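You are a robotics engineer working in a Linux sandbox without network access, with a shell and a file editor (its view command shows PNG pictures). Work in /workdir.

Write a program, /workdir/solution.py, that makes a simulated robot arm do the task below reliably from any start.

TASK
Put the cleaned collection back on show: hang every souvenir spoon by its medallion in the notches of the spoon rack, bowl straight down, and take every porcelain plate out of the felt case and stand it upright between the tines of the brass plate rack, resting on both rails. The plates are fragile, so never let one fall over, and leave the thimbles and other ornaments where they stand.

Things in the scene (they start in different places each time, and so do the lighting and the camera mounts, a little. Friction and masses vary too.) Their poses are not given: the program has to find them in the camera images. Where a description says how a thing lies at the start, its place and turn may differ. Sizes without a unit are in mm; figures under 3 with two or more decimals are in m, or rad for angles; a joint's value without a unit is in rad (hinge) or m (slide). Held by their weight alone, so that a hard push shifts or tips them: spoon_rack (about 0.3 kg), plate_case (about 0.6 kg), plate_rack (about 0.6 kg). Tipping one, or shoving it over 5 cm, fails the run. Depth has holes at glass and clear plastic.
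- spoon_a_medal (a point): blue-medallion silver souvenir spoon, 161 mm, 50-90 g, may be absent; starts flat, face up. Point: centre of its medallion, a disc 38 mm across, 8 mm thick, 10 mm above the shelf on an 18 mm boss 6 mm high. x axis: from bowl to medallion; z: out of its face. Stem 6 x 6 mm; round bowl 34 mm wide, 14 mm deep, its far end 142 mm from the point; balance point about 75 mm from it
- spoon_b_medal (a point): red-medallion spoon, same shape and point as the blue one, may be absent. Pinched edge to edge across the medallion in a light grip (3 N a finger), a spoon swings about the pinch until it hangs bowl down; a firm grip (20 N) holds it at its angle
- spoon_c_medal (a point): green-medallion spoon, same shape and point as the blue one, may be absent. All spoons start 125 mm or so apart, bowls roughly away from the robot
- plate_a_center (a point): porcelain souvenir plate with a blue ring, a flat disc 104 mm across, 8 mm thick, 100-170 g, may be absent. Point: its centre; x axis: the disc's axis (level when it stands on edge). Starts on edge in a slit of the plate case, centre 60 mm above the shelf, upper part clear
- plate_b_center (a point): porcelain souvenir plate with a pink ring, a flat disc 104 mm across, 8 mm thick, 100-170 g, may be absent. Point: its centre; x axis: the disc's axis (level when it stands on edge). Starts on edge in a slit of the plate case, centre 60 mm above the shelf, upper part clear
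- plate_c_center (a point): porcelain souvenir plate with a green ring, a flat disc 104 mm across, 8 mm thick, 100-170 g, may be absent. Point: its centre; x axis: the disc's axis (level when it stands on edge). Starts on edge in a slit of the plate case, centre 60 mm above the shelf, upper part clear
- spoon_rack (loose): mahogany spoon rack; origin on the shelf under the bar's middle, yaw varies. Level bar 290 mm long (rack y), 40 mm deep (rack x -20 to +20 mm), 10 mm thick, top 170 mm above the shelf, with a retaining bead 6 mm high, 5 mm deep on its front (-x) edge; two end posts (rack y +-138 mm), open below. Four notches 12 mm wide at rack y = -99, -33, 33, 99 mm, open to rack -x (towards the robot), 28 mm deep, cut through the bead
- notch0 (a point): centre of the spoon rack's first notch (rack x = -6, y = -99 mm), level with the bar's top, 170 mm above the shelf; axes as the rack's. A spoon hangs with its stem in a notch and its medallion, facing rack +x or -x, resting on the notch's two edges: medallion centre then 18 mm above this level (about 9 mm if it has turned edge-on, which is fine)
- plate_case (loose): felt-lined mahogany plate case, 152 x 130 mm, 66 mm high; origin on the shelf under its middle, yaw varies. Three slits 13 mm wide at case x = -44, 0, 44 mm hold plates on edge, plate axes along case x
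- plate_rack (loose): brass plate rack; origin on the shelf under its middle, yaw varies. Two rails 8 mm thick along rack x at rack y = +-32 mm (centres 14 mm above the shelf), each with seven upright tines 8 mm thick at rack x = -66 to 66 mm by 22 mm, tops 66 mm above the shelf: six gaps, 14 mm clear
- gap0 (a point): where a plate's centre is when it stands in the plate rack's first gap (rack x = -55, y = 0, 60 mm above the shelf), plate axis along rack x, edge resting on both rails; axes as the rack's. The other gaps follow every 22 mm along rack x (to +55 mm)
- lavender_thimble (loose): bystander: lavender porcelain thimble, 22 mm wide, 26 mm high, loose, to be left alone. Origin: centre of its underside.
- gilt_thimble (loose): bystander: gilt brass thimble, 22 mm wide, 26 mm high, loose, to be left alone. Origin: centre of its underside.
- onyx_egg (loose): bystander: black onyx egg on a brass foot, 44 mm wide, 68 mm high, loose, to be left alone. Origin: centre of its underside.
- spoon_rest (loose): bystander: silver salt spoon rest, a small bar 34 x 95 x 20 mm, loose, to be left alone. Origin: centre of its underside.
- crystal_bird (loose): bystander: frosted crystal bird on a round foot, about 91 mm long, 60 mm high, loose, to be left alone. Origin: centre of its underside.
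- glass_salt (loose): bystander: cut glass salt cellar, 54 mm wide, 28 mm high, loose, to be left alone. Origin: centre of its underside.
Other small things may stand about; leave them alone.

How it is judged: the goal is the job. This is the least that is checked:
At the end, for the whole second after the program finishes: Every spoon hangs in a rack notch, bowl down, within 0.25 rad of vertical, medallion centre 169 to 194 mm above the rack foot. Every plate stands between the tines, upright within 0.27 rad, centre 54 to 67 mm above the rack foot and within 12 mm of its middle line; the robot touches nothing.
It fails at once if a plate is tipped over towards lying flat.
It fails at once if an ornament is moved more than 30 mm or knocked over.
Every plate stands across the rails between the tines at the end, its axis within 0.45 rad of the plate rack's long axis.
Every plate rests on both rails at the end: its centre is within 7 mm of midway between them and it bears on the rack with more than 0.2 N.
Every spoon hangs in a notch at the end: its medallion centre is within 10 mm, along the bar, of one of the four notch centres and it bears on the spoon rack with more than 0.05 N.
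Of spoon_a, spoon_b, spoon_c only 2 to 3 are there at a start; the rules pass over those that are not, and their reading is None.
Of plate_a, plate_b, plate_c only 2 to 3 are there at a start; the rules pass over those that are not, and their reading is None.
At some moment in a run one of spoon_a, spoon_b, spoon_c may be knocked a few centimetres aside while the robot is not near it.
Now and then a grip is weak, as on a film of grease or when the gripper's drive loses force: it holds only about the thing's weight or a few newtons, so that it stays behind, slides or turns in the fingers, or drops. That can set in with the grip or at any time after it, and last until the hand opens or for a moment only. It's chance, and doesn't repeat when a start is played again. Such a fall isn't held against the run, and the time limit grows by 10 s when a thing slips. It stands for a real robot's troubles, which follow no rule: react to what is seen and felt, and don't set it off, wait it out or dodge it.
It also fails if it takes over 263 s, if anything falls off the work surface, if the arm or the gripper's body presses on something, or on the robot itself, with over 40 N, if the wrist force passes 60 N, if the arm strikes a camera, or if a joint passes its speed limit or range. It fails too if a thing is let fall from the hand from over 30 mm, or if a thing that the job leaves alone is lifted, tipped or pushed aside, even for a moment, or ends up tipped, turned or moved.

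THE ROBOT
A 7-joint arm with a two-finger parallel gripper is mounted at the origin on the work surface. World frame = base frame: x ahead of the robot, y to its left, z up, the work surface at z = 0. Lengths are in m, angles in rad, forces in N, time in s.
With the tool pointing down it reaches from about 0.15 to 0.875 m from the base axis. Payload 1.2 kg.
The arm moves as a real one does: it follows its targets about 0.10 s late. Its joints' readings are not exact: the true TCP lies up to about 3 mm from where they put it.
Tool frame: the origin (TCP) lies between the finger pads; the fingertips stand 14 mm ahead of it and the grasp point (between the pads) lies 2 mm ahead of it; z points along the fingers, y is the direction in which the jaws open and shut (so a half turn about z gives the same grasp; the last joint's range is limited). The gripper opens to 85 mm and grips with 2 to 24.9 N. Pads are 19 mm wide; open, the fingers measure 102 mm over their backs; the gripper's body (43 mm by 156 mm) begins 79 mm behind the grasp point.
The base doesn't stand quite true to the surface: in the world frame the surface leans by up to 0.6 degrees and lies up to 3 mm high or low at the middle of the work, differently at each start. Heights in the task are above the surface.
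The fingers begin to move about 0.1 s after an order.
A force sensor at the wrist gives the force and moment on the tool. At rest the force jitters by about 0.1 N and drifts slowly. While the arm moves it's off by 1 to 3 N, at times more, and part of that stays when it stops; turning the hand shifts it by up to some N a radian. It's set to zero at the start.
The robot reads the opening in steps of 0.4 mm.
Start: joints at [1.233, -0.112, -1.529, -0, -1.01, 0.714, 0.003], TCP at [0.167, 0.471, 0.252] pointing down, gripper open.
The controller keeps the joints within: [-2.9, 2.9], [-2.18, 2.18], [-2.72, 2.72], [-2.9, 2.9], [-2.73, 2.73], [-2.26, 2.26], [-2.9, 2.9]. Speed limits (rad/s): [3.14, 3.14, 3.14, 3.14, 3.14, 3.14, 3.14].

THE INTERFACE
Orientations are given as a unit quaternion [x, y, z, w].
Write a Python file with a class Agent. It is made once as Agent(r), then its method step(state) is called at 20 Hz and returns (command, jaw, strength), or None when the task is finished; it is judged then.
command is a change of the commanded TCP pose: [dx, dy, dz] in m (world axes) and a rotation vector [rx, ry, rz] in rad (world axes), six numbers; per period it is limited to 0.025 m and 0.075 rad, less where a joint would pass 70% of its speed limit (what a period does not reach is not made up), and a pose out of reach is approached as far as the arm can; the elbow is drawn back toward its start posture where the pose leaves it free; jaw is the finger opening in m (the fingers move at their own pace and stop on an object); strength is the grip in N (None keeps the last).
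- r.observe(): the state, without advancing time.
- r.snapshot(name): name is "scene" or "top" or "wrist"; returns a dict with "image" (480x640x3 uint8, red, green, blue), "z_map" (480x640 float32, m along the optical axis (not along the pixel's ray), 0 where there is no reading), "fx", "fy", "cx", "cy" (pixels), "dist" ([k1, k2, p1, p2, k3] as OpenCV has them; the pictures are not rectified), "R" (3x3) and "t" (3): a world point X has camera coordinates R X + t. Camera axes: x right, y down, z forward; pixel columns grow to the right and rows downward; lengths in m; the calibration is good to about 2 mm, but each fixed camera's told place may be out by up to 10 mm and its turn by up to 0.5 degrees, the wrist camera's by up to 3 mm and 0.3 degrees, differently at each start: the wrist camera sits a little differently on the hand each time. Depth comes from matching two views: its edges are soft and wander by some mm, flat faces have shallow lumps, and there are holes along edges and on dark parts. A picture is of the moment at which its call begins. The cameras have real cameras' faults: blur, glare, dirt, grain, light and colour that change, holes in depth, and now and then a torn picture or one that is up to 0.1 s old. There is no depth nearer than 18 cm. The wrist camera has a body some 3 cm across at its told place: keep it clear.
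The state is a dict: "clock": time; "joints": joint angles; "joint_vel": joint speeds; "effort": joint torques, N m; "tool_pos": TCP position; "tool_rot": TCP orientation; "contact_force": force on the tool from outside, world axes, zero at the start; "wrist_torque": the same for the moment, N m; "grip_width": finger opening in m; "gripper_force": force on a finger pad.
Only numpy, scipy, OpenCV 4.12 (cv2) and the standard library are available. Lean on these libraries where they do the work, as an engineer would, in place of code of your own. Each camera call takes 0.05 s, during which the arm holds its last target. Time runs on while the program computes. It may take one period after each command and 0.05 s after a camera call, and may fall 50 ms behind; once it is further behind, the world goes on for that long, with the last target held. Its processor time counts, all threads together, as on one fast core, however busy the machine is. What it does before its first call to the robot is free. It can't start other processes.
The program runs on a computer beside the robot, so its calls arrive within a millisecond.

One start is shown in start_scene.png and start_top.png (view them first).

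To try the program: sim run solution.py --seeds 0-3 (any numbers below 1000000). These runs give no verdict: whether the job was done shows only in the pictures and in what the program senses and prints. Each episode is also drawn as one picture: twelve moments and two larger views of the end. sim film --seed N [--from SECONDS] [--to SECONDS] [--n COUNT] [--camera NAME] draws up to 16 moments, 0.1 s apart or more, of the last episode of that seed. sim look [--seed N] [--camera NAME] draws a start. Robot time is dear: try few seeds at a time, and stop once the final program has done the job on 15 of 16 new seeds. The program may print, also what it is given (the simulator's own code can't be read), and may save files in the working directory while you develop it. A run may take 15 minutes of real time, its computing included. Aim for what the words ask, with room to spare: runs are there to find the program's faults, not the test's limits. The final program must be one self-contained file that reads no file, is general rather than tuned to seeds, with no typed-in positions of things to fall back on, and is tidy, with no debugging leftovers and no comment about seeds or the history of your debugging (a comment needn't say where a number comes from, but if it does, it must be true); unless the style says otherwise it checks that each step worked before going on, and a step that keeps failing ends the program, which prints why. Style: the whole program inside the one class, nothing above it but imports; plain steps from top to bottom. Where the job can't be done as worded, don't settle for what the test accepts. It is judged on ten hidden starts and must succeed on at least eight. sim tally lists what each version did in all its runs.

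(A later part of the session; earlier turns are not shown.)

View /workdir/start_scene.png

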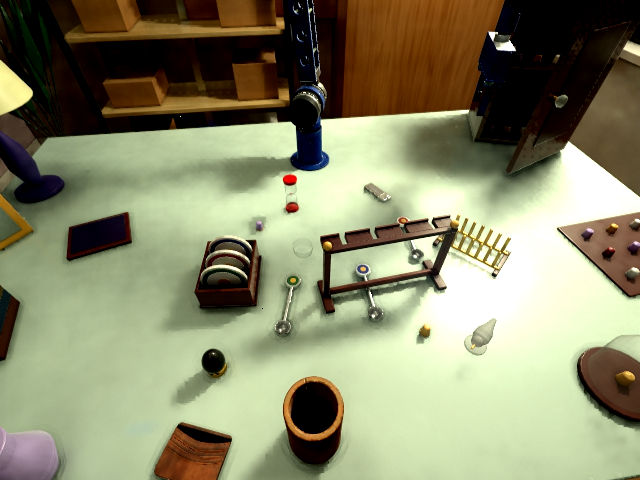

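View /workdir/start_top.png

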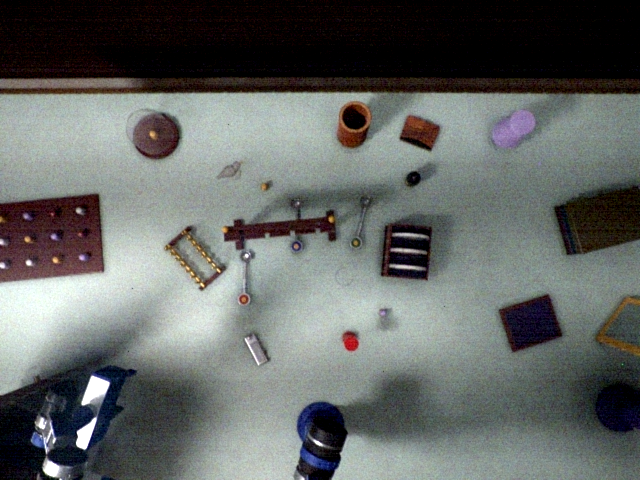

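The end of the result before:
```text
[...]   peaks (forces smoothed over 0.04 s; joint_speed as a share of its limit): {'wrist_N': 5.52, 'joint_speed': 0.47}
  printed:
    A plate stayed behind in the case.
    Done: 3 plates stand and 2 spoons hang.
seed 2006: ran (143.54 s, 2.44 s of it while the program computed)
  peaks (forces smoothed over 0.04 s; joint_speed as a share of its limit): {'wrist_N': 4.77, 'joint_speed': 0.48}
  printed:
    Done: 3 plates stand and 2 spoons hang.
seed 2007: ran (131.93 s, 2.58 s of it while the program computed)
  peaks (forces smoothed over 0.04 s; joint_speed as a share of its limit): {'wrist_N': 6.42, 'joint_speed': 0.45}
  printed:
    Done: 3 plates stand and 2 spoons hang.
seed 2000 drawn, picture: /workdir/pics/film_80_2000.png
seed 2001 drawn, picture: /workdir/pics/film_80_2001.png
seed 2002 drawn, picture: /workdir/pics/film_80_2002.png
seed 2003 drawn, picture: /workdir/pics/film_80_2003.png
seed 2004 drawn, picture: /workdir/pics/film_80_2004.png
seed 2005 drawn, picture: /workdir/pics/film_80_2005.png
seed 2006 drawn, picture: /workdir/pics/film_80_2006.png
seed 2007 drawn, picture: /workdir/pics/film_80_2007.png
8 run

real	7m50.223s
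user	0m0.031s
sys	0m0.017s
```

```bash
cd /workdir; sim run solution.py --seeds 2008-2015 | tee f2.txt; cat > fin.py <<'E'
import cv2,numpy as np,re,subprocess
for name,f in (('a','f1.txt'),('b','f2.txt')):
    T=open(f).read(); o=[]
    for seed,p in re.findall(r'seed (\d+) drawn, picture: (\S+)',T):
        t=float(re.search(rf'seed {seed}: .*?\((\d+\.\d+) s',T).group(1))
        q=subprocess.run(f'sim film --seed {seed} --from 0 --to {t} --n 2 --camera scene',shell=True,capture_output=True,text=True).stdout.split()[-1]
        im=cv2.imread(q); print(seed,im.shape); h=im.shape[0]; w=h*4//3
        im=np.hstack([cv2.resize(im[int(.31*h):int(.82*h),i*w+int(.17*w):i*w+int(.88*w)],(500,270),interpolation=cv2.INTER_CUBIC) for i in (0,1)]); cv2.putText(im,seed,(5,22),0,0.8,(0,0,255),2); o.append(im)
    cv2.imwrite(f'pics/{name}.png',np.vstack([np.hstack(o[i:i+2]) for i in range(0,8,2)]))
E
python3 fin.py
```

View /workdir/pics/a.png

View /workdir/pics/b.png

```text
seed 2008: ran (188.71 s, 6.26 s of it while the program computed)
  peaks (forces smoothed over 0.04 s; joint_speed as a share of its limit): {'wrist_N': 7.13, 'joint_speed': 0.46}
  printed:
    The spoon rack stands on a spoon: setting it back.
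    The spoon rack stands on a spoon: setting it back.
    Done: 3 plates stand and 2 spoons hang.
seed 2009: ran (176.79 s, 5.54 s of it while the program computed)
  peaks (forces smoothed over 0.04 s; joint_speed as a share of its limit): {'wrist_N': 5.45, 'joint_speed': 0.49}
  printed:
    The spoon rack stands on a spoon: setting it back.
    Done: 3 plates stand and 2 spoons hang.
seed 2010: ran (243.66 s, 10.61 s of it while the program computed)
  peaks (forces smoothed over 0.04 s; joint_speed as a share of its limit): {'wrist_N': 5.15, 'joint_speed': 0.67}
  printed:
    The spoon rack stands on a spoon: setting it back.
    The spoon rack stands on a spoon: setting it back.
    Done: 3 plates stand and 2 spoons hang.
seed 2011: ran (143.22 s, 2.52 s of it while the program computed)
  peaks (forces smoothed over 0.04 s; joint_speed as a share of its limit): {'wrist_N': 5.42, 'joint_speed': 0.45}
  printed:
    Done: 3 plates stand and 3 spoons hang.
seed 2012: ran (166.29 s, 4.49 s of it while the program computed)
  peaks (forces smoothed over 0.04 s; joint_speed as a share of its limit): {'wrist_N': 5.67, 'joint_speed': 0.51}
  printed:
    A spoon slipped out as it was lifted.
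    Done: 3 plates stand and 2 spoons hang.
seed 2013: ran (163.04 s, 2.99 s of it while the program computed)
  peaks (forces smoothed over 0.04 s; joint_speed as a share of its limit): {'wrist_N': 5.53, 'joint_speed': 0.46}
  printed:
    A spoon slipped out as it was lifted.
    A spoon slipped out as it was lifted.
    Done: 3 plates stand and 3 spoons hang.
seed 2014: ran (137.92 s, 2.32 s of it while the program computed)
  peaks (forces smoothed over 0.04 s; joint_speed as a share of its limit): {'wrist_N': 5.81, 'joint_speed': 0.43}
  printed:
    Done: 3 plates stand and 2 spoons hang.
seed 2015: ran (141.74 s, 2.34 s of it while the program computed)
  peaks (forces smoothed over 0.04 s; joint_speed as a share of its limit): {'wrist_N': 6.15, 'joint_speed': 0.49}
  printed:
    Done: 3 plates stand and 3 spoons hang.
seed 2008 drawn, picture: /workdir/pics/film_88_2008.png
seed 2009 drawn, picture: /workdir/pics/film_88_2009.png
seed 2010 drawn, picture: /workdir/pics/film_88_2010.png
seed 2011 drawn, picture: /workdir/pics/film_88_2011.png
seed 2012 drawn, picture: /workdir/pics/film_88_2012.png
seed 2013 drawn, picture: /workdir/pics/film_88_2013.png
seed 2014 drawn, picture: /workdir/pics/film_88_2014.png
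seed 2015 drawn, picture: /workdir/pics/film_88_2015.png
8 run
2000 (450, 1200, 3)
2001 (450, 1200, 3)
2002 (450, 1200, 3)
2003 (450, 1200, 3)
2004 (450, 1200, 3)
2005 (450, 1200, 3)
2006 (450, 1200, 3)
2007 (450, 1200, 3)
2008 (450, 1200, 3)
2009 (450, 1200, 3)
2010 (450, 1200, 3)
2011 (450, 1200, 3)
2012 (450, 1200, 3)
2013 (450, 1200, 3)
2014 (450, 1200, 3)
2015 (450, 1200, 3)
```

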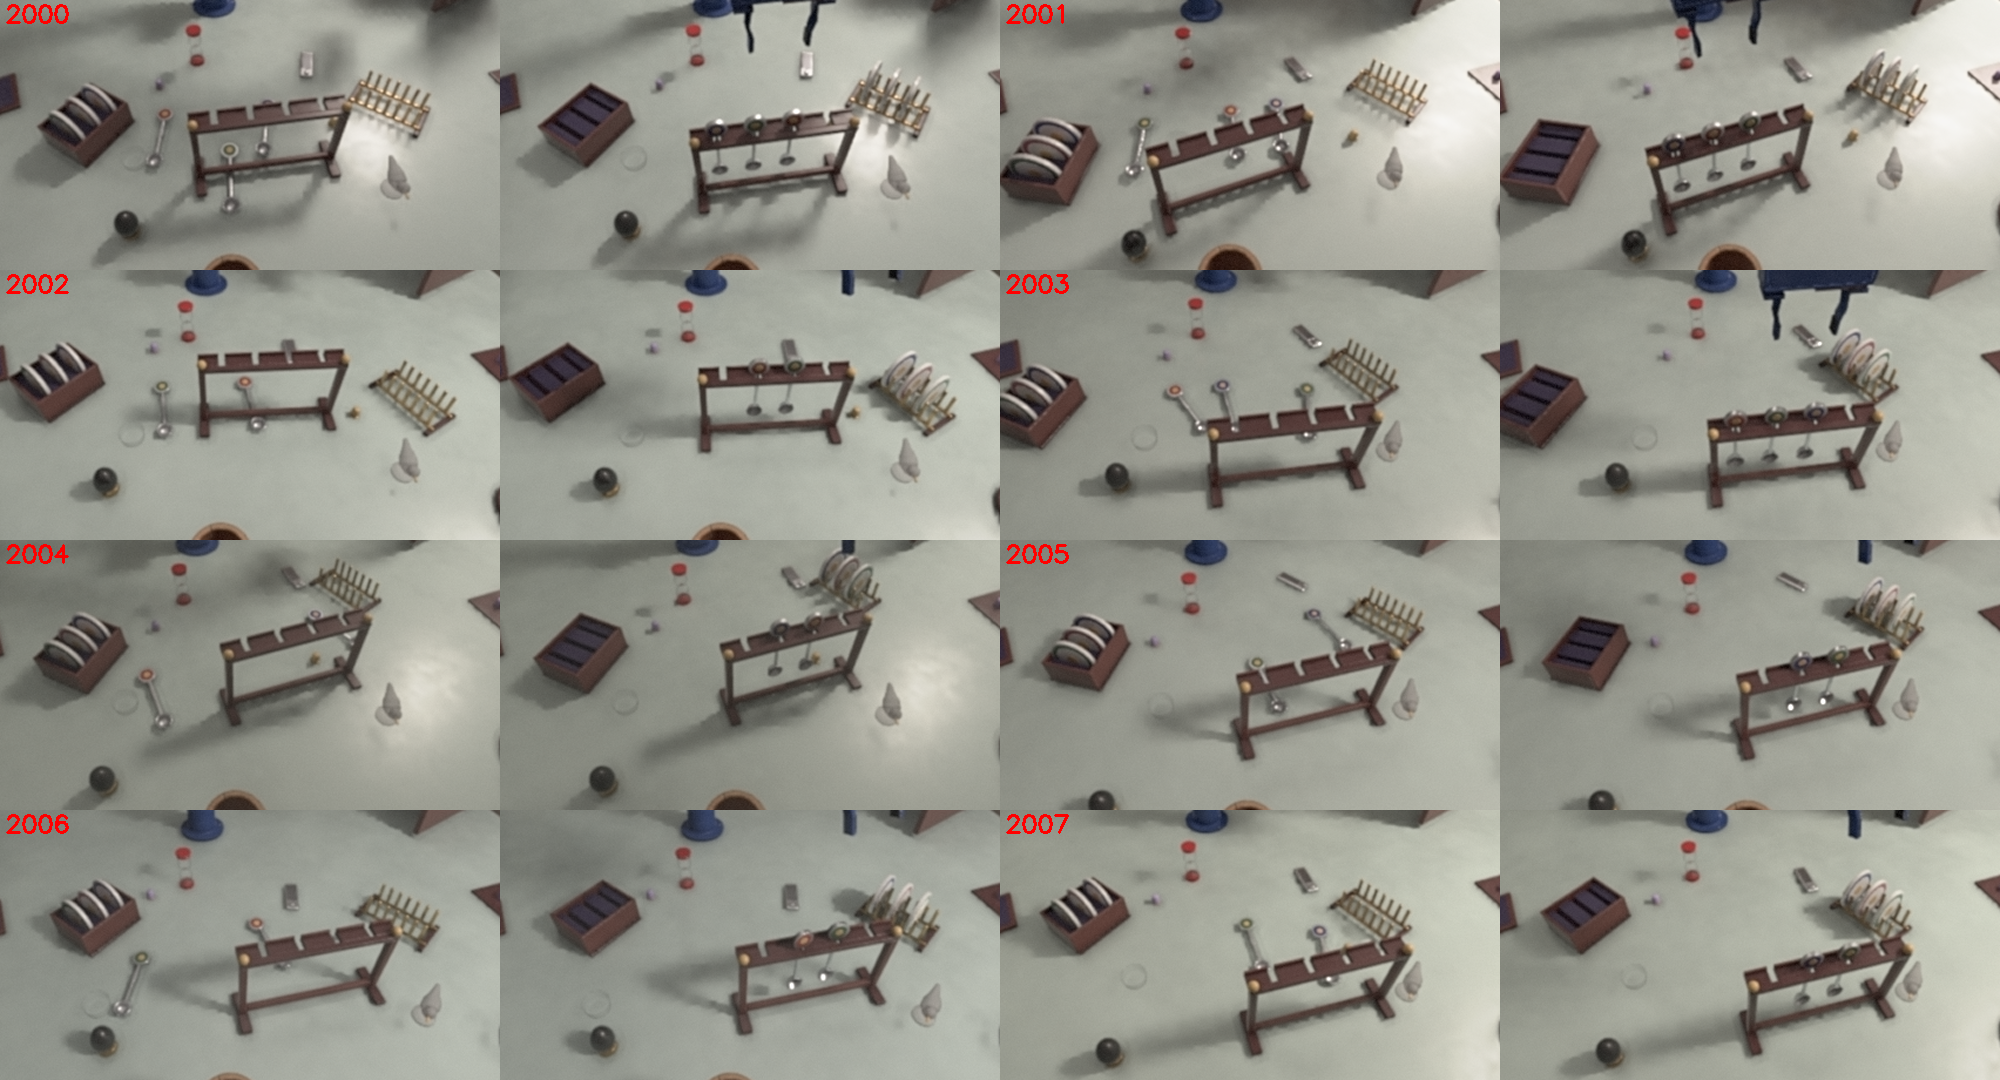

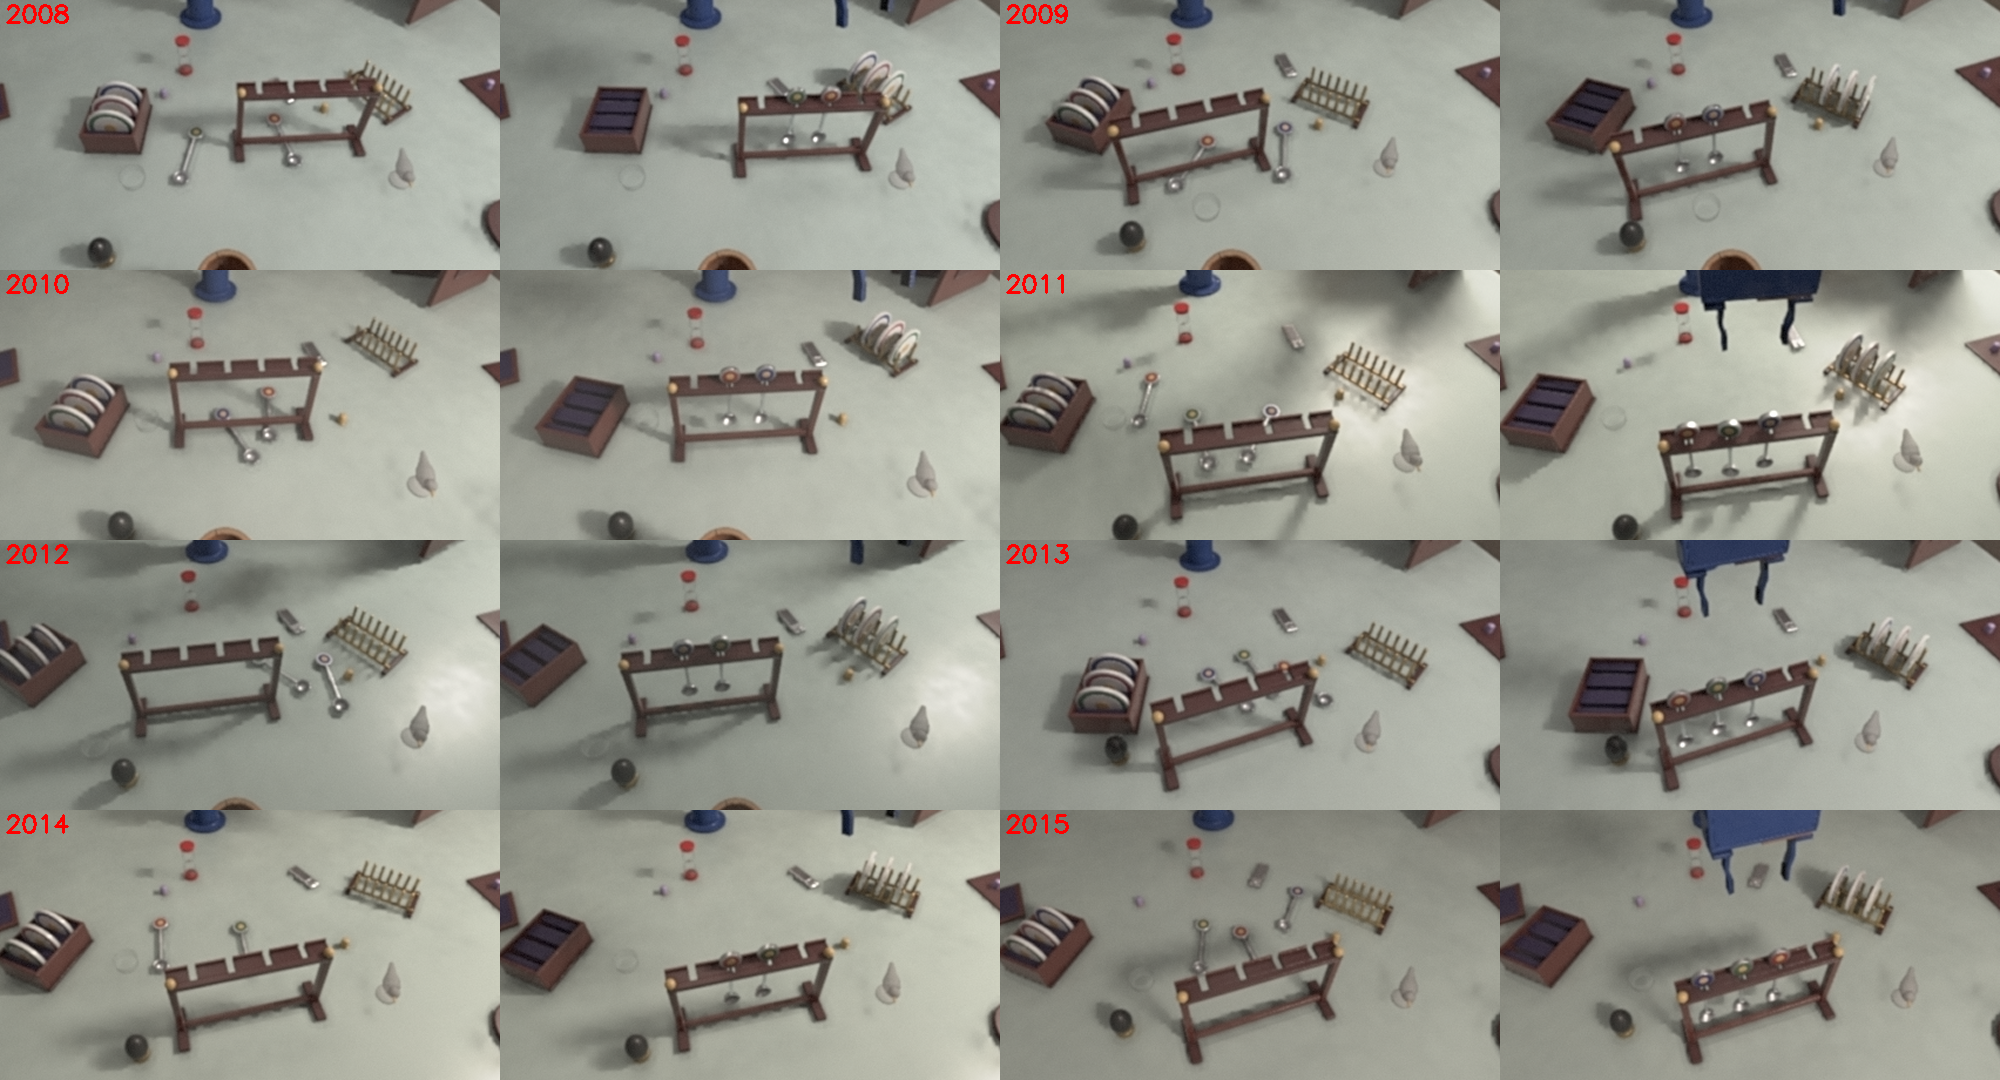

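```bash
cd /workdir; cat > fin2.py <<'E'
import cv2,numpy as np,re,subprocess
T=open('f1.txt').read()+open('f2.txt').read(); o=[]
for seed,t in re.findall(r'seed (\d+): ran \((\d+\.\d+) s',T):
    q=subprocess.run(f'sim film --seed {seed} --from 0 --to {t} --n 2 --camera top',shell=True,capture_output=True,text=True).stdout.split()[-1]
    g=cv2.imread(q,0); a=g[:,:600]
    best=None
    for back in ((25,27,29) if '3 spoons' in T.split(f'seed {seed}:')[1].split('seed')[0] else (36,38,40)):
        q=subprocess.run(f'sim film --seed {seed} --from 0 --to {float(t)-back+7} --n 2 --camera top',shell=True,capture_output=True,text=True).stdout.split()[-1]
        b=cv2.imread(q,0)[:,600:]; d=np.abs(a.astype(int)-b)[110:300,150:330].mean()
        if best is None or d<best[0]: best=(d,b)
    im=cv2.resize(np.dstack([a,a,best[1]])[110:320,130:440],None,fx=1.6,fy=1.6,interpolation=cv2.INTER_CUBIC); cv2.putText(im,seed,(5,22),0,0.8,(0,0,255),2); o.append(im)
cv2.imwrite('pics/a.png',np.vstack([np.hstack(o[i:i+4]) for i in range(0,16,4)]))
E
python3 fin2.py; md5sum solution.py; sim tally | tail -5; rm -rf d __pycache__
```

View /workdir/pics/a.png

```text
1c8c0ae3806e05f4db84a7a317c52c54  solution.py
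version 12, probe3.py: 3 runs, on seeds 16,32-33; peak wrist force 2 N, highest fall 0 mm, largest shift of a thing to be left alone 3 mm
version 13, exp4.py: 2 runs, on seeds 7,39; peak wrist force 6 N, highest fall 18 mm, largest shift of a thing to be left alone 0 mm
version 14, dev.py: 8 runs, on seeds 100-107; peak wrist force 6 N, highest fall 0 mm, largest shift of a thing to be left alone 2 mm
version 15, dev.py: 8 runs, on seeds 0-1,6,15,21,34,37,52; peak wrist force 6 N, highest fall 1 mm, largest shift of a thing to be left alone 2 mm
version 16, solution.py as it stands: 16 runs, on seeds 2000-2015; peak wrist force 7 N, highest fall 8 mm, largest shift of a thing to be left alone 2 mm
```

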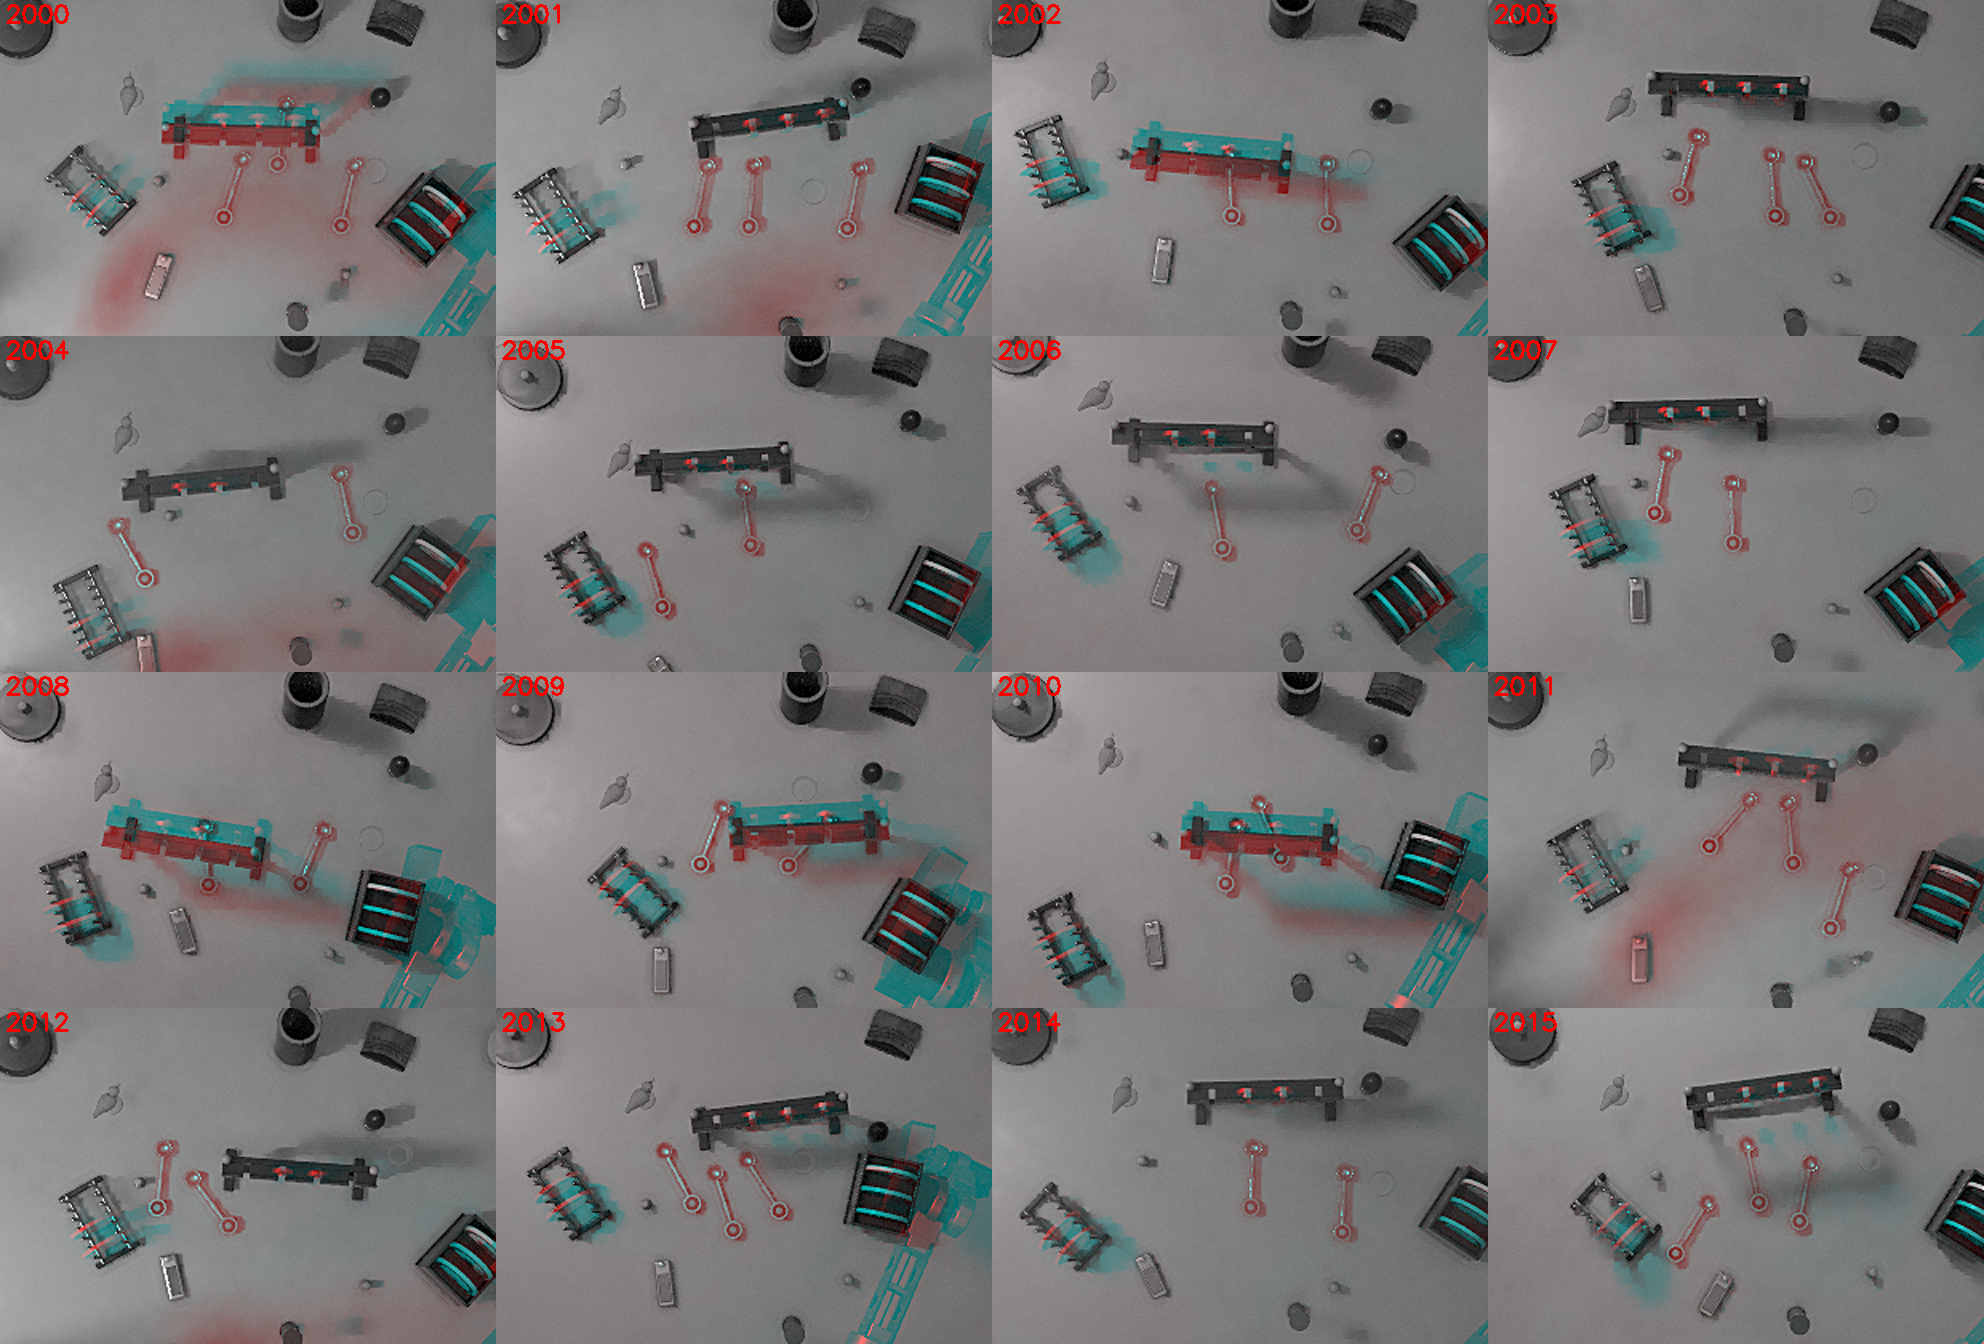

